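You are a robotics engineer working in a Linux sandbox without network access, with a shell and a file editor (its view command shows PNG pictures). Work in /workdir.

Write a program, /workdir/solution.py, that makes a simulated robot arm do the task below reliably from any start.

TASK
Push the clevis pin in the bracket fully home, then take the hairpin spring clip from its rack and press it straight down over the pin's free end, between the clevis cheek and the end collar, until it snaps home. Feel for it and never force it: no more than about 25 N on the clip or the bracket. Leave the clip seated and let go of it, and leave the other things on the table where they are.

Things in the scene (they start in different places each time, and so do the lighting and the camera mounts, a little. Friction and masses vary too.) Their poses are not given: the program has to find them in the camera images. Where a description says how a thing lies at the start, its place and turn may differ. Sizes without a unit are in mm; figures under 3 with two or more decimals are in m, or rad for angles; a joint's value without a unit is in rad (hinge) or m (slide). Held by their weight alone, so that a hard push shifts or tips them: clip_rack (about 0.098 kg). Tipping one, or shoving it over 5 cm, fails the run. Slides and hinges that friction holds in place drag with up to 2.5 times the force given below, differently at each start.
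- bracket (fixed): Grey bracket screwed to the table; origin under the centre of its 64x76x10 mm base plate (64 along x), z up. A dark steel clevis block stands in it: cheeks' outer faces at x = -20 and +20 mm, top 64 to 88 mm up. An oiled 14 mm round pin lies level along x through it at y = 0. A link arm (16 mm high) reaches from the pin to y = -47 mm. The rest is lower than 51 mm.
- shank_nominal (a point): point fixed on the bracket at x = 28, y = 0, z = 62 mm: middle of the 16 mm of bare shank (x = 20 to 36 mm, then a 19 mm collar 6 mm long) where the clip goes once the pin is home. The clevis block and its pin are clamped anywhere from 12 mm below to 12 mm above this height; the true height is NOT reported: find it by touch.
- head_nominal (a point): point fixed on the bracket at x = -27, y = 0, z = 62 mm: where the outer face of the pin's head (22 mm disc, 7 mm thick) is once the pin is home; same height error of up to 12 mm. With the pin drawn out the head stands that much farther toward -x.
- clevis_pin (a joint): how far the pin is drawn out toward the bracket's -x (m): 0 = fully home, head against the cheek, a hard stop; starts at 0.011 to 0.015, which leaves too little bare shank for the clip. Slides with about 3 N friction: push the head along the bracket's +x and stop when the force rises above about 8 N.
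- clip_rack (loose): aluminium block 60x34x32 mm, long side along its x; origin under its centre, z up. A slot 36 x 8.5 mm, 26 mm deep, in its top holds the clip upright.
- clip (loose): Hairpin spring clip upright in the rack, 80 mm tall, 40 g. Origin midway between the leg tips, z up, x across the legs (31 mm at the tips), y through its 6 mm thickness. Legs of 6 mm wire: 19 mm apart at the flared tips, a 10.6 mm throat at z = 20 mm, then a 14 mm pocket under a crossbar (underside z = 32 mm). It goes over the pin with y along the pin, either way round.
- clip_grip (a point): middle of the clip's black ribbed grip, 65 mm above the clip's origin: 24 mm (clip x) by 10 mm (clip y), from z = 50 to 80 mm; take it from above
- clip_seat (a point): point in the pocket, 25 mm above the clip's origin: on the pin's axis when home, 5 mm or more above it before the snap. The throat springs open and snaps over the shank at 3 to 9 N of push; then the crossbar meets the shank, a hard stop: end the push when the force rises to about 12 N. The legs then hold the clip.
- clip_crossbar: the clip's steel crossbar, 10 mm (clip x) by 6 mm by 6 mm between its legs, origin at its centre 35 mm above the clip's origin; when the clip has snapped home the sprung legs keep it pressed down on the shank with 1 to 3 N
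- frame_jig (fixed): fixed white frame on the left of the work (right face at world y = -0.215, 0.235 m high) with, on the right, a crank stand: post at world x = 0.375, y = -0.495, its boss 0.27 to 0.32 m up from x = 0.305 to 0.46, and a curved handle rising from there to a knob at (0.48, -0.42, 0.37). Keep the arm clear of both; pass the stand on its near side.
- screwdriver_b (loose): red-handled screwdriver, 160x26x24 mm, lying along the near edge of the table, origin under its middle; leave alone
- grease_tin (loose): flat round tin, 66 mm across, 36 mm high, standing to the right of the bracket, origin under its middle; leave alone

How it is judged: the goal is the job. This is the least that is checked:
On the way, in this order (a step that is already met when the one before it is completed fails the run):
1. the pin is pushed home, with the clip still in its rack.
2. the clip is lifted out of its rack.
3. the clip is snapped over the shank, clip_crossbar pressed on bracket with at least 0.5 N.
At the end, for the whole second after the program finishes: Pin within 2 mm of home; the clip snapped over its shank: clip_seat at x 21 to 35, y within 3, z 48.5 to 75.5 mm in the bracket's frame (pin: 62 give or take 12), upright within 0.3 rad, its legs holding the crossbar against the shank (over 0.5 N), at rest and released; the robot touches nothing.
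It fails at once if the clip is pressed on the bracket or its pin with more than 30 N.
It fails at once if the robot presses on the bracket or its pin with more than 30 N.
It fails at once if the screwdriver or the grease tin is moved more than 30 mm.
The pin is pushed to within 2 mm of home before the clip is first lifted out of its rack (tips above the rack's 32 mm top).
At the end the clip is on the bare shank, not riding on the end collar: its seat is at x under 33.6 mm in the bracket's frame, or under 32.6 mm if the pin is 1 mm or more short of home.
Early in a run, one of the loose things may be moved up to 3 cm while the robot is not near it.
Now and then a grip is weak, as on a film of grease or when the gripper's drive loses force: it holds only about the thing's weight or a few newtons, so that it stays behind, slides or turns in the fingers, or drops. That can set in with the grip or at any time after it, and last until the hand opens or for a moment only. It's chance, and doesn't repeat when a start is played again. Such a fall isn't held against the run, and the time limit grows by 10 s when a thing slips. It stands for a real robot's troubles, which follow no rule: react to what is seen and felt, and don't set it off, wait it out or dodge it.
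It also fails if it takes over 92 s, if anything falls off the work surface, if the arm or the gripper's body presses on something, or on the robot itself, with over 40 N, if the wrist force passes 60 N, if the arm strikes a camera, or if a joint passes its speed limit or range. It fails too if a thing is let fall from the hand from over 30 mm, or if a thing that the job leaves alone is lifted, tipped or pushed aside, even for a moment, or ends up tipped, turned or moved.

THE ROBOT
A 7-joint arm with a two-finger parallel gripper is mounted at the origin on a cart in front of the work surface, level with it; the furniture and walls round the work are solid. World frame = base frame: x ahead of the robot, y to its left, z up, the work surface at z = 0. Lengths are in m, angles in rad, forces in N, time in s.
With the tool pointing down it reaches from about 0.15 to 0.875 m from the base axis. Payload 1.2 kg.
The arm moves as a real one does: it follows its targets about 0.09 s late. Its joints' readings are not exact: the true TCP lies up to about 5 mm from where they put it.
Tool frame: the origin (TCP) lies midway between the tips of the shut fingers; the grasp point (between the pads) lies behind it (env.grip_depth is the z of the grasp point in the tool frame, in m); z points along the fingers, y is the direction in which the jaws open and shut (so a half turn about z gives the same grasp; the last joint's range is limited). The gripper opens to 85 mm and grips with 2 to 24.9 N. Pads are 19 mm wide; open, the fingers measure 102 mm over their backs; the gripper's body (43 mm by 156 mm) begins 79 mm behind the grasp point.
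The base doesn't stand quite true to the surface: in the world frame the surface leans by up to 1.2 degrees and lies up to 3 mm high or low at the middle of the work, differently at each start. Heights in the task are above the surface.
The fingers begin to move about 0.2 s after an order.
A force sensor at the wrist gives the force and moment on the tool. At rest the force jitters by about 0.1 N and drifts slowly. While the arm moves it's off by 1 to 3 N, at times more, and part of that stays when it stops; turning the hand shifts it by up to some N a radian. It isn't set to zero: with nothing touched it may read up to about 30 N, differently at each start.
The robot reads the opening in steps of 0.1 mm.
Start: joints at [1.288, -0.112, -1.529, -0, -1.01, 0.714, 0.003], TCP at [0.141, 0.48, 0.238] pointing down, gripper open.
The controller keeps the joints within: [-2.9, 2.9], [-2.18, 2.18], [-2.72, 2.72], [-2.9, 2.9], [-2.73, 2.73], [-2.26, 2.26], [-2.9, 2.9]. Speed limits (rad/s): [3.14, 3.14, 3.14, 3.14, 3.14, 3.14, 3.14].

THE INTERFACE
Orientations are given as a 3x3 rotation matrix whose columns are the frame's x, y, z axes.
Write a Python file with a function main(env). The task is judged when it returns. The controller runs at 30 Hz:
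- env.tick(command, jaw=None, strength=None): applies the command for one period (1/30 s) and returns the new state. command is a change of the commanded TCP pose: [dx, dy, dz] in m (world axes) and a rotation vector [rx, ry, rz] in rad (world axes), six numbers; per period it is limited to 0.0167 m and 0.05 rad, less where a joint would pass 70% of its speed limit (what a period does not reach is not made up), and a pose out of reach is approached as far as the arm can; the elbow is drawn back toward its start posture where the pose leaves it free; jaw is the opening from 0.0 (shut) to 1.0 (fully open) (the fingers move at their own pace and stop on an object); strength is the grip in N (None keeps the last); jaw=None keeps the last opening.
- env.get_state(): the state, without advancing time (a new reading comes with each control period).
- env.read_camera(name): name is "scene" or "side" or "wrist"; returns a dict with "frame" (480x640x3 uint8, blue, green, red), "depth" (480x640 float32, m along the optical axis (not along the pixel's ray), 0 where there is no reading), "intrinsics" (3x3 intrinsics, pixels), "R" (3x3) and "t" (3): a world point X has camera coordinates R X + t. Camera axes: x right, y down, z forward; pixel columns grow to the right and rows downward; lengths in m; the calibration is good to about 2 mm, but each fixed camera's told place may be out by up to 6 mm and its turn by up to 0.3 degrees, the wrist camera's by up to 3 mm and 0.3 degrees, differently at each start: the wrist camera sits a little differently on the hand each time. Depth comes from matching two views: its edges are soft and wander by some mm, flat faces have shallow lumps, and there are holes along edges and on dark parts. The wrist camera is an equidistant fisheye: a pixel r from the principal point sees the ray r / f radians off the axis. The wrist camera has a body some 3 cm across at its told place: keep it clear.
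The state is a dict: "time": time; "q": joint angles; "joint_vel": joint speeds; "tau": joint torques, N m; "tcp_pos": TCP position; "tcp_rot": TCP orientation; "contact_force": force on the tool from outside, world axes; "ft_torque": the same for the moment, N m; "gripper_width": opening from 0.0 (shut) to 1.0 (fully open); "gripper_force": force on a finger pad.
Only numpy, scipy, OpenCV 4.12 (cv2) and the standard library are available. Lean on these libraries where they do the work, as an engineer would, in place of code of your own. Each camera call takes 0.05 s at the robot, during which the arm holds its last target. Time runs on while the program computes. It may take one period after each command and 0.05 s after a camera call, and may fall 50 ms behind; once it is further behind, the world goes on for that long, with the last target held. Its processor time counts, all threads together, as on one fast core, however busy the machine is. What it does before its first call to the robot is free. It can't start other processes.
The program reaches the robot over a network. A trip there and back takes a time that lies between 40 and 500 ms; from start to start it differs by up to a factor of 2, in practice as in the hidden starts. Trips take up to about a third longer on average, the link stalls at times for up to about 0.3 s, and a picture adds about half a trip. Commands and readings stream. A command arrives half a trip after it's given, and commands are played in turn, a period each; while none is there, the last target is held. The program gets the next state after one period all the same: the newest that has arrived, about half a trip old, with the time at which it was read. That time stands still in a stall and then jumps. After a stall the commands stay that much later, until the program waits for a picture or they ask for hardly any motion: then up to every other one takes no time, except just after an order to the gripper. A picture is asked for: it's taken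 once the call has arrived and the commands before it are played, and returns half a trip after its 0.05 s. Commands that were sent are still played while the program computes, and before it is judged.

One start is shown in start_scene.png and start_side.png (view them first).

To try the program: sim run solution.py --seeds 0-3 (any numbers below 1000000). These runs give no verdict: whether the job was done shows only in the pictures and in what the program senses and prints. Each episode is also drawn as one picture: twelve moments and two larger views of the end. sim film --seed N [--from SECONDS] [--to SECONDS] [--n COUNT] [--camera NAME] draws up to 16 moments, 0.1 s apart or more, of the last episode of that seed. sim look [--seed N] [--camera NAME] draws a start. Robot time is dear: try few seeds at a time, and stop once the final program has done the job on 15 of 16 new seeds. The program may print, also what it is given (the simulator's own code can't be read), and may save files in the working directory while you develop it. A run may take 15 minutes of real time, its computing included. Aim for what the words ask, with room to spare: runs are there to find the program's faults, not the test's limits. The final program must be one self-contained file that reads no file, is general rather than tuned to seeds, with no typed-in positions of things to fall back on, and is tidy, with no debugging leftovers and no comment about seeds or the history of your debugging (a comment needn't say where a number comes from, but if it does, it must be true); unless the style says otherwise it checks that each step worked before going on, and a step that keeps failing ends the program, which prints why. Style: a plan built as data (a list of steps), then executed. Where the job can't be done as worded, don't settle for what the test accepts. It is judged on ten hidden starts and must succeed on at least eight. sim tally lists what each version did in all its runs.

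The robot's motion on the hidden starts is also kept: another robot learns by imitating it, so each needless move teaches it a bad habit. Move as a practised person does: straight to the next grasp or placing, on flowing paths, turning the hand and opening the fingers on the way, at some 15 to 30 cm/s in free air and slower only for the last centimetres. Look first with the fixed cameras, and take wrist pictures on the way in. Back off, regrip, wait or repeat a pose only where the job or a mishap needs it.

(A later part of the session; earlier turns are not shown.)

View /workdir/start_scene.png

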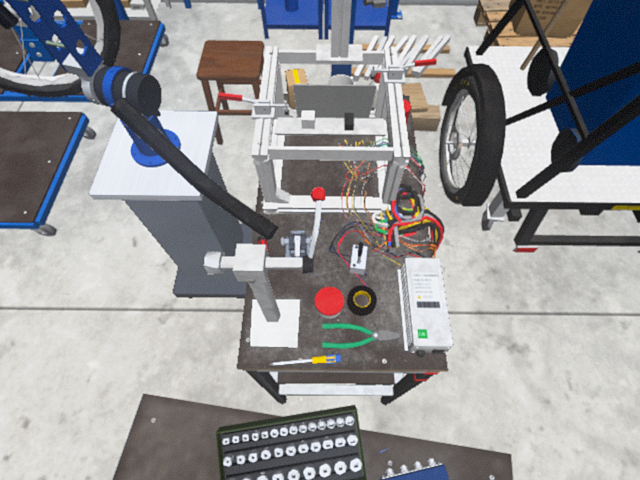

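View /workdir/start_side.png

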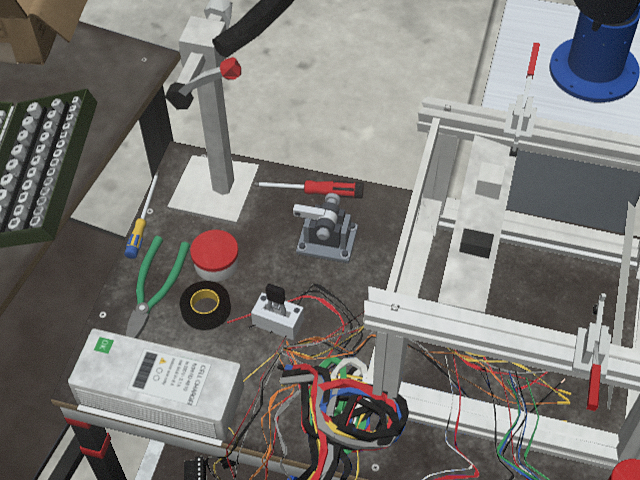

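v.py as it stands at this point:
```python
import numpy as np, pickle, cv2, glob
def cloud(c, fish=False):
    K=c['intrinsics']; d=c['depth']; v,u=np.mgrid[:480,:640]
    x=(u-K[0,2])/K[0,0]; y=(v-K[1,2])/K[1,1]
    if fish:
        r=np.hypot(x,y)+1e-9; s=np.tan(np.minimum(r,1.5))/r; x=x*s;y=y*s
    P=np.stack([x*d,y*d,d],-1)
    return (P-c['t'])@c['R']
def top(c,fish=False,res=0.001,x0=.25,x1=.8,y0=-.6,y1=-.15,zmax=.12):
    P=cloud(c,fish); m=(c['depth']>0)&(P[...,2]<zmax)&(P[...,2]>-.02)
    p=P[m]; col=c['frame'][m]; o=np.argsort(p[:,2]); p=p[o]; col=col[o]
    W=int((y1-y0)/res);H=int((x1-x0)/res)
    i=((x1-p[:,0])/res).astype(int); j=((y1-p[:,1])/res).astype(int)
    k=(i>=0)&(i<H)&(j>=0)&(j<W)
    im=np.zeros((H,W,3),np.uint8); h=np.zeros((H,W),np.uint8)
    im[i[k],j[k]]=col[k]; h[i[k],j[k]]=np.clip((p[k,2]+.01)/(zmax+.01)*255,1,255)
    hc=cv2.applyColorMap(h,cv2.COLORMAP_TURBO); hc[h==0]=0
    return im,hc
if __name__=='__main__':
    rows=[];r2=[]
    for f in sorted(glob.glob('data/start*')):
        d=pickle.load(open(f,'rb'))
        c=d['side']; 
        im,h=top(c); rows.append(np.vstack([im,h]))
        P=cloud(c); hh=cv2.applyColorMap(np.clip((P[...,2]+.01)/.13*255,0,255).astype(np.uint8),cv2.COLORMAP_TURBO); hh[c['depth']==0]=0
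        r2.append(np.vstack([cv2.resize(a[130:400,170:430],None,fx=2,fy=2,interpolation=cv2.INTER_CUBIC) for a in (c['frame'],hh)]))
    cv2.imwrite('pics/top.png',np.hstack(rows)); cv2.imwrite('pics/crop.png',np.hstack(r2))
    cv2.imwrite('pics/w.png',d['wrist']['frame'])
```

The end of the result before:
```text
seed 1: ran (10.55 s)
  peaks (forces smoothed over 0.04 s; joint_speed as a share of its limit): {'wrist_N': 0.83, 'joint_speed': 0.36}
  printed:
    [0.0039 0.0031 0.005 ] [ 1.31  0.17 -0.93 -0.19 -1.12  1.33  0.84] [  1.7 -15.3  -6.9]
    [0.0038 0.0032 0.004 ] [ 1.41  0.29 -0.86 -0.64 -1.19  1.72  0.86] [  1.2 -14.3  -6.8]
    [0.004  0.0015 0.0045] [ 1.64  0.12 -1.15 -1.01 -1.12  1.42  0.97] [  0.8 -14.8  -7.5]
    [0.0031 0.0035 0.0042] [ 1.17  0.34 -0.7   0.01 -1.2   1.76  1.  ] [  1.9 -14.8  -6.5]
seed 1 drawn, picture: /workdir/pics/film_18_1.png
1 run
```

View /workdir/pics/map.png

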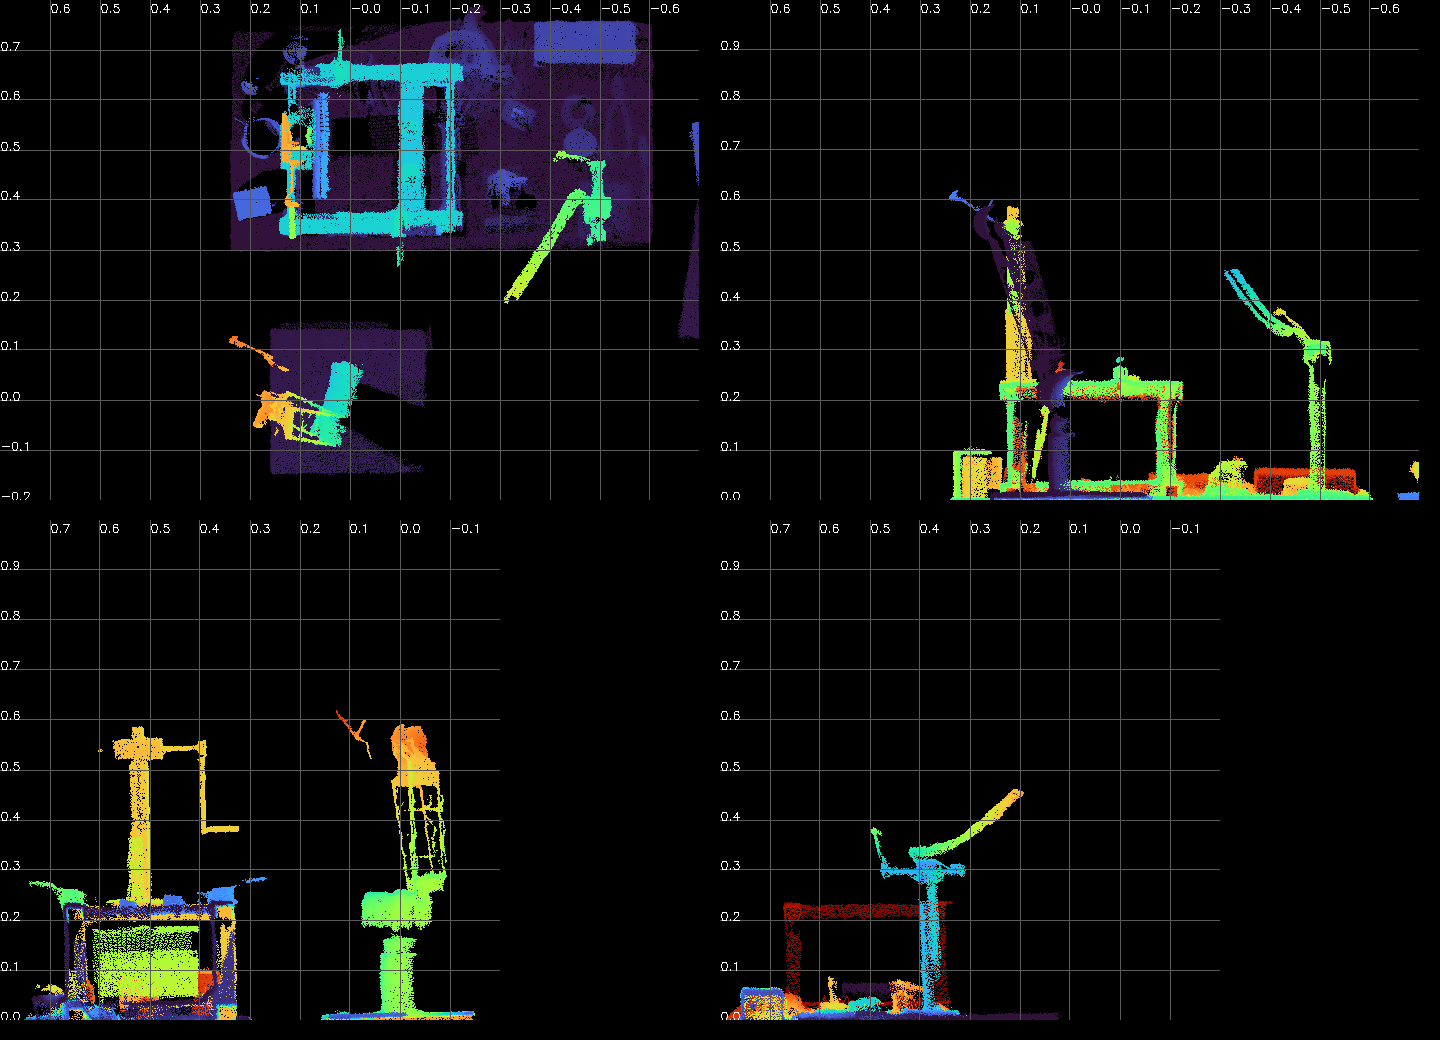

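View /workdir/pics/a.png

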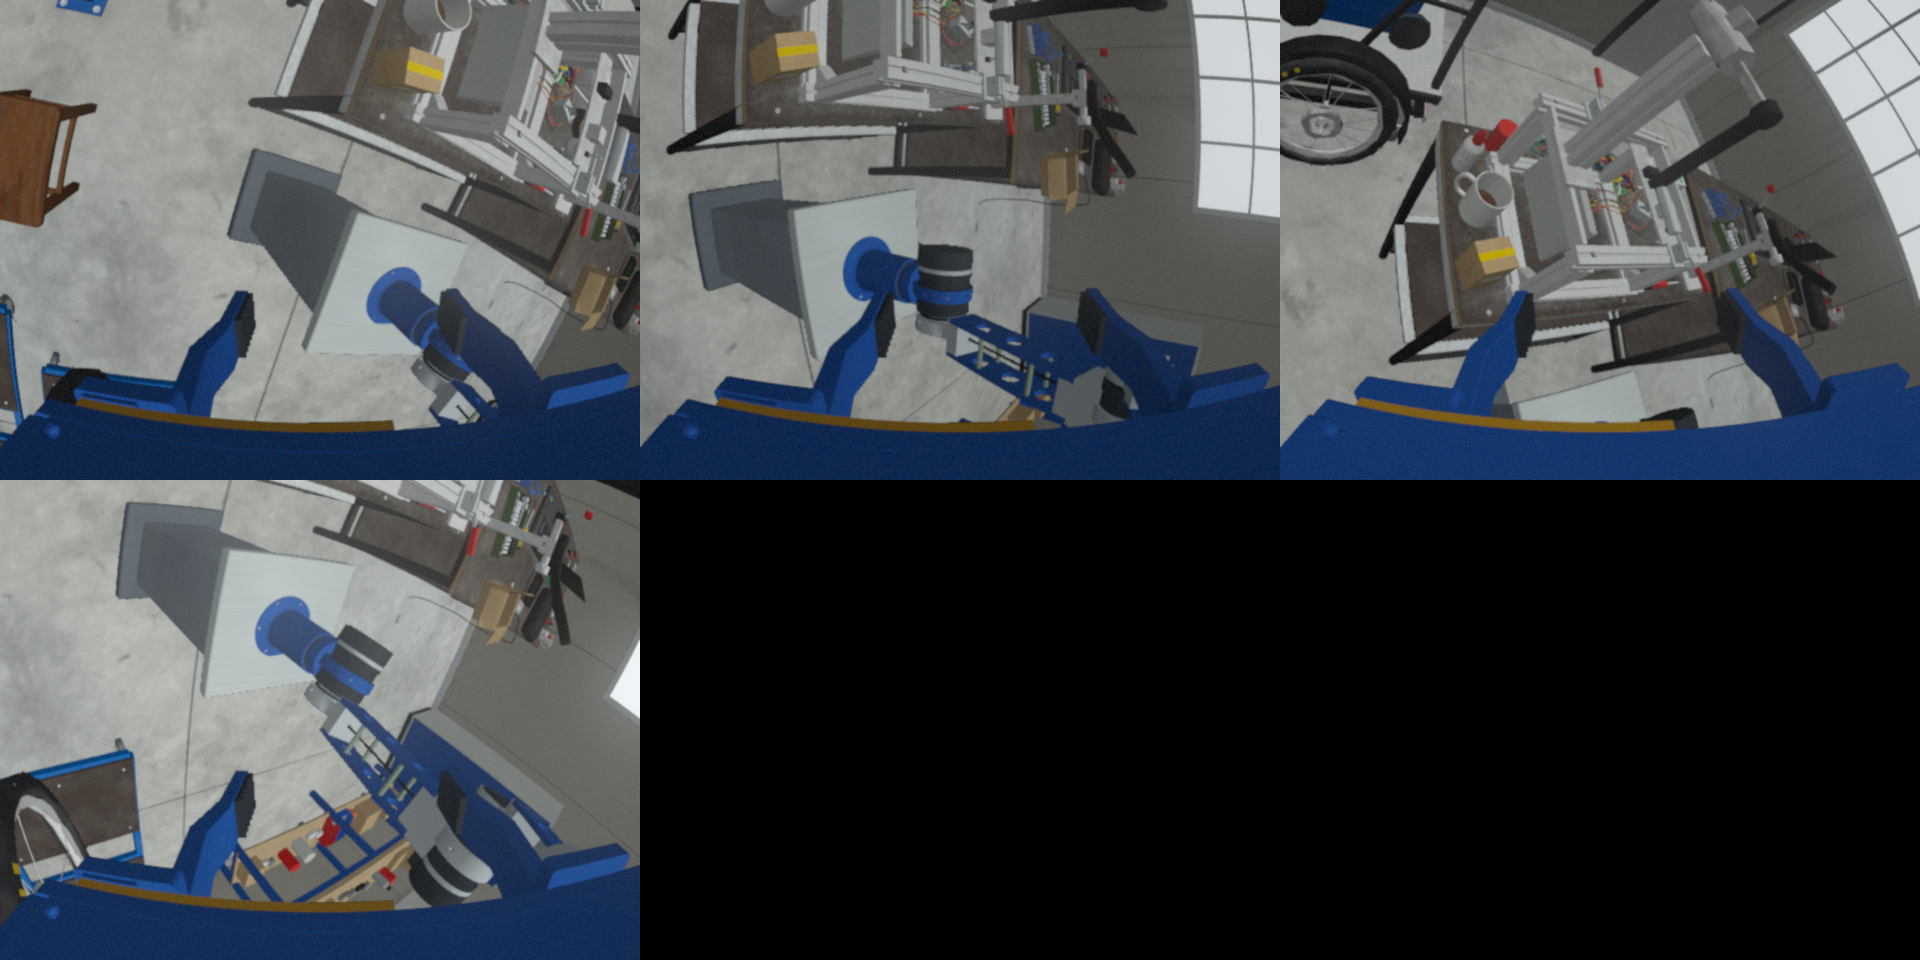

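```bash
cd /workdir; cat exlib.py - > ex.py <<'E'
OUT='data/ex2.pkl'
def script(go,wait,pic):
    A=('scene','side','wrist')
    go([[.17,.28,.29],[.19,.12,.33],[.25,-.1,.345]],120,4); pic(A)
    go([[.37,-.275,.32]],90,2); pic(A)
    go([[.39,-.30,.17]],90,2); pic(A)
    go([[.36,-.31,.13]],90,1.5,0.0); pic(A)
    go([[.54,-.30,.13]],90,2.5,0.4); pic(A)
E
sim run ex.py --seeds 1; python3 v4.py data/ex2.pkl; python3 -c "
from v import *
log,pics=pickle.load(open('data/ex2.pkl','rb'))
cv2.imwrite('pics/b.png',np.vstack([np.hstack([p[n]['frame'] for p in pics[-3:]]) for n in ('scene','side')]))"
```

View /workdir/pics/a.png

View /workdir/pics/b.png

```text
seed 1: ran (19.4 s)
  peaks (forces smoothed over 0.04 s; joint_speed as a share of its limit): {'wrist_N': 0.9, 'joint_speed': 0.31}
  printed:
    [0.0038 0.0025 0.0047] [-0.34 -0.63 -1.65 -0.01 -1.32  0.8   0.7 ] [  0.6 -14.3  -7.4]
    [0.0039 0.0024 0.0049] [-0.61 -0.19 -1.43 -0.01 -1.09  0.81  0.95] [  0.9 -13.7  -7.1]
    [0.0038 0.0025 0.0046] [-0.63 -0.12 -1.66 -0.01 -0.98  0.61  0.94] [  1.1 -13.7  -7.2]
    [0.0038 0.0026 0.0046] [-0.69 -0.15 -1.76 -0.01 -0.97  0.55  0.89] [  1.2 -13.7  -7.1]
    [0.0039 0.0024 0.0047] [-0.49  0.21 -1.41 -0.01 -0.84  0.67  1.09] [  0.9 -13.7  -7.1]
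seed 1 drawn, picture: /workdir/pics/film_19_1.png
1 run
```

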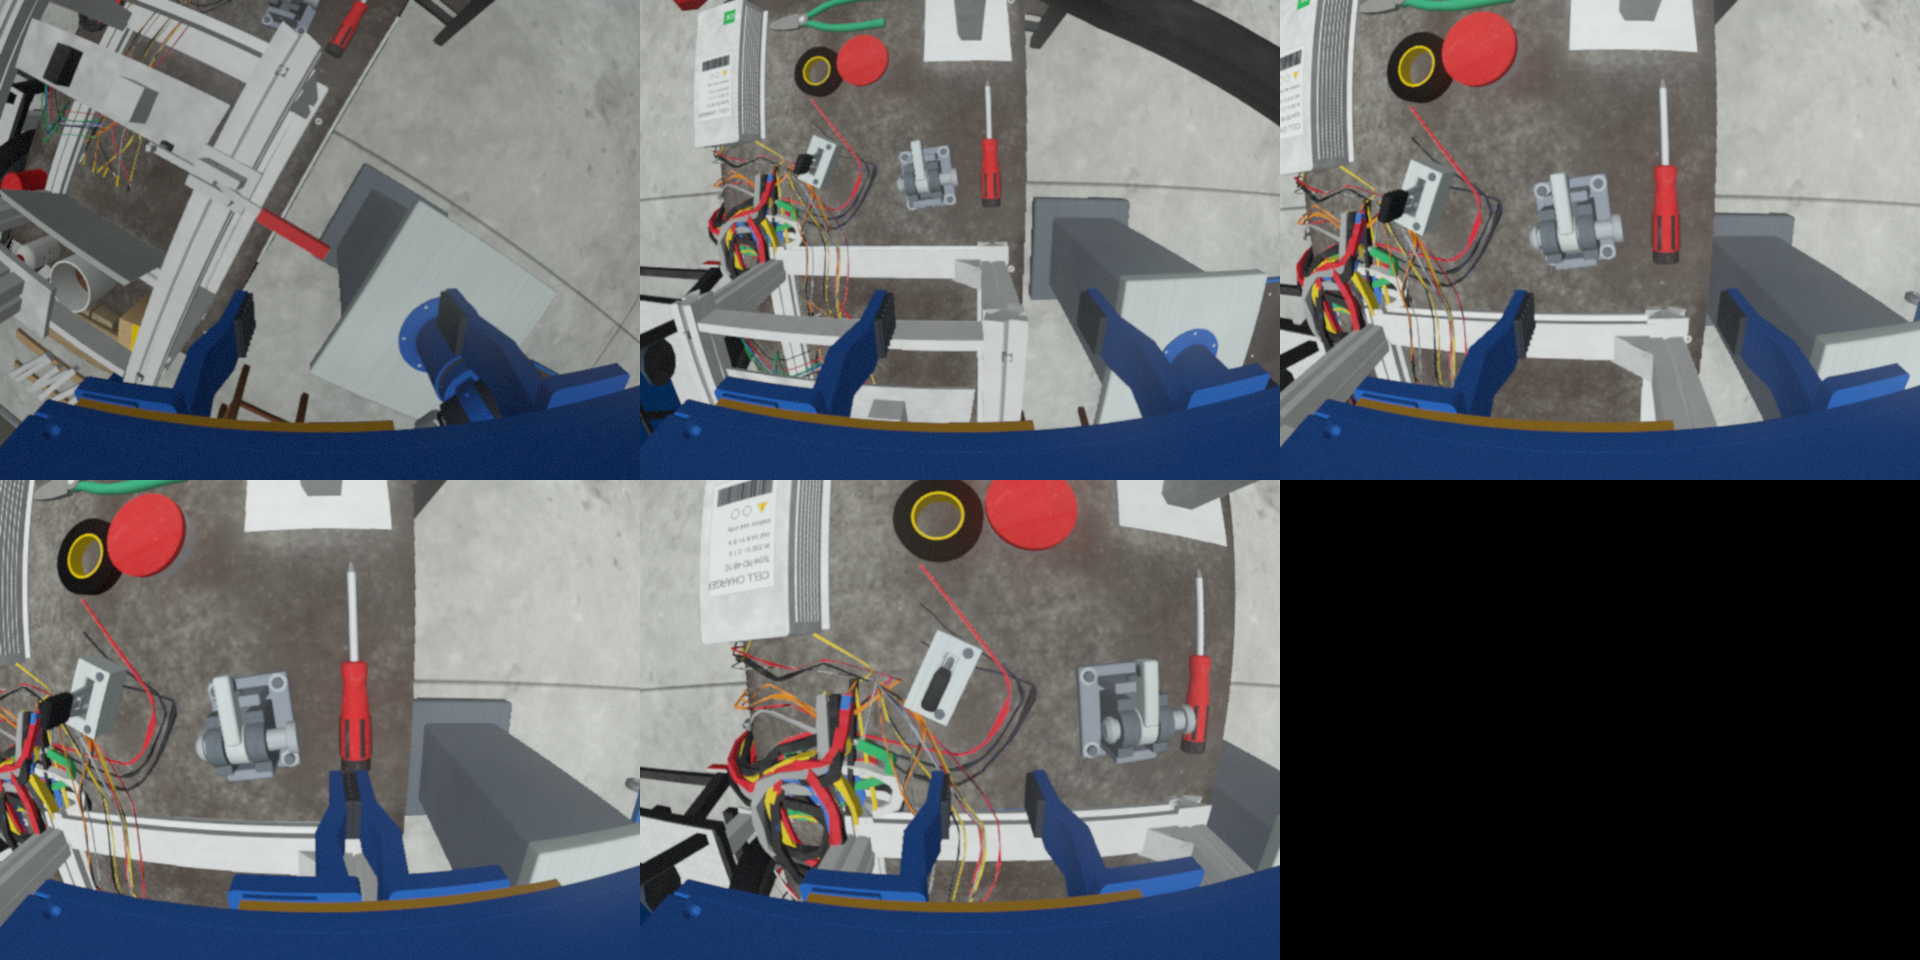

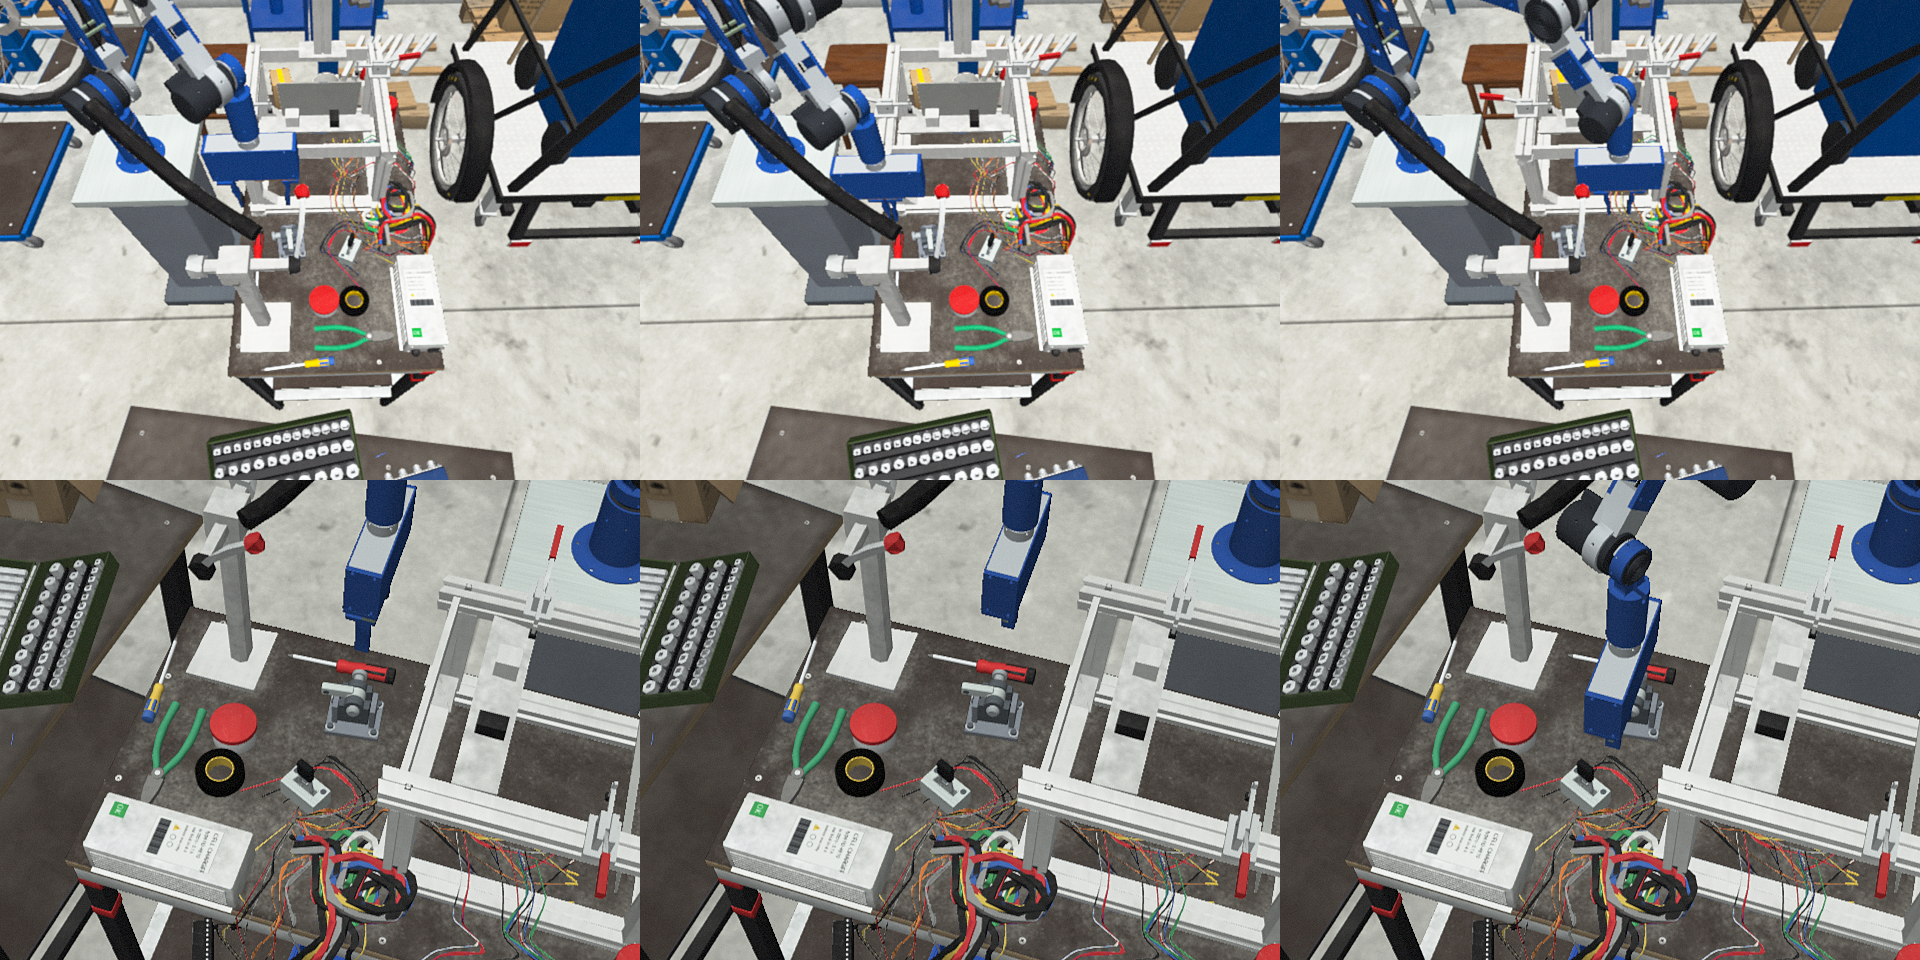

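```bash
cd /workdir; cat > v5.py <<'E'
from v import *
log,pics=pickle.load(open('data/ex2.pkl','rb'))
rows=[]
for p,(u,v) in zip([pics[2],pics[3],pics[4],pics[3],pics[4]],[(300,220),(250,250),(310,200),(350,330),(340,330)]):
    c=p['wrist'];P=cloud(c,True)
    z=P[...,2]; lo=-.005 if len(rows)<3 else .1
    hh=cv2.applyColorMap(np.clip((z-lo)/.1*255,0,255).astype(np.uint8),cv2.COLORMAP_TURBO); hh[c['depth']==0]=0
    w=65 if len(rows)<4 else 65
    rows.append(np.vstack([cv2.resize(a[v-65:v+65,u-w:u+w],None,fx=3,fy=3,interpolation=cv2.INTER_CUBIC if a is c['frame'] else 0) for a in (c['frame'],hh)]))
    s=p['s'];print(s['tcp_rot'].T@(-c['R'].T@c['t']-s['tcp_pos']),(c['R']@s['tcp_rot']).round(4).ravel(),s['gripper_width'])
cv2.imwrite('pics/a.png',np.hstack(rows))
# arm shape in the arm plane frame
Q=[]
for p in pics[2:]:
  s=p['s'];a=s['q'][0];Rz=np.array([[np.cos(a),-np.sin(a),0],[np.sin(a),np.cos(a),0],[0,0,1]])
  q=[]
  for n in('scene','side'):
    c=p[n];P=cloud(c);g=cv2.morphologyEx(c['depth'],cv2.MORPH_GRADIENT,np.ones((3,3)));m=(c['depth']>0)&(g<.02)
    q.append((P[m]-s['tcp_pos'])@Rz)
  Q.append(np.vstack(q))
out=[]
for q in Q:
  q=q[(q[:,2]>0.05)&(abs(q[:,1])<.2)&(q[:,0]>-.5)&(q[:,0]<.15)&(q[:,2]<.6)]
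  ims=[]
  for a,b,c,ra,rb in((2,0,1,.6,(-.5,.15)),(2,1,0,.6,(-.2,.2))):
    im=np.zeros((400,int((rb[1]-rb[0])/.0015)+1,3),np.uint8)
    col=cv2.applyColorMap(np.clip((q[:,c]+(.15 if c==1 else .3))/(.3 if c==1 else .4)*255,0,255).astype(np.uint8)[:,None],cv2.COLORMAP_TURBO)[:,0]
    im[((ra-q[:,a])/.0015).astype(int),((q[:,b]-rb[0])/.0015).astype(int)]=col
    for x in np.arange(0,.6,.1): cv2.line(im,(0,int((ra-x)/.0015)),(900,int((ra-x)/.0015)),(90,90,90));cv2.putText(im,'%.1f'%x,(0,int((ra-x)/.0015)),0,.4,(255,255,255))
    for y in np.arange(rb[0],rb[1],.1): cv2.line(im,(int((y-rb[0])/.0015),0),(int((y-rb[0])/.0015),400),(90,90,90));cv2.putText(im,'%.1f'%y,(int((y-rb[0])/.0015),12),0,.4,(255,255,255))
    ims.append(im)
  out.append(np.hstack(ims))
cv2.imwrite('pics/b.png',cv2.resize(np.vstack(out),None,fx=1.3,fy=1.3))
t=[cv2.resize(pickle.load(open(f,'rb'))['side']['frame'][130:400,170:430],None,fx=1.6,fy=1.6) for f in sorted(glob.glob('data/start_x*'))]
cv2.imwrite('pics/crop.png',np.vstack([np.hstack(t[i:i+4]) for i in (0,4,8)]))
E
python3 v5.py
```

View /workdir/pics/a.png

View /workdir/pics/b.png

View /workdir/pics/crop.png

```text
[-0.07262339  0.01419512 -0.15072614] [-1.000e-04 -1.000e+00  5.000e-04  9.626e-01 -2.000e-04 -2.711e-01
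  2.711e-01  5.000e-04  9.626e-01] 1.0006145119357126
[-0.0726216   0.01419474 -0.15073075] [-1.000e-04 -1.000e+00  5.000e-04  9.626e-01 -2.000e-04 -2.711e-01
  2.711e-01  4.000e-04  9.626e-01] 0.005956038761522099
[-0.07259913  0.0141623  -0.15074009] [-1.000e-04 -1.000e+00  3.000e-04  9.625e-01 -2.000e-04 -2.712e-01
  2.712e-01  3.000e-04  9.625e-01] 0.40054360671236117
[-0.0726216   0.01419474 -0.15073075] [-1.000e-04 -1.000e+00  5.000e-04  9.626e-01 -2.000e-04 -2.711e-01
  2.711e-01  4.000e-04  9.626e-01] 0.005956038761522099
[-0.07259913  0.0141623  -0.15074009] [-1.000e-04 -1.000e+00  3.000e-04  9.625e-01 -2.000e-04 -2.712e-01
  2.712e-01  3.000e-04  9.625e-01] 0.40054360671236117
```

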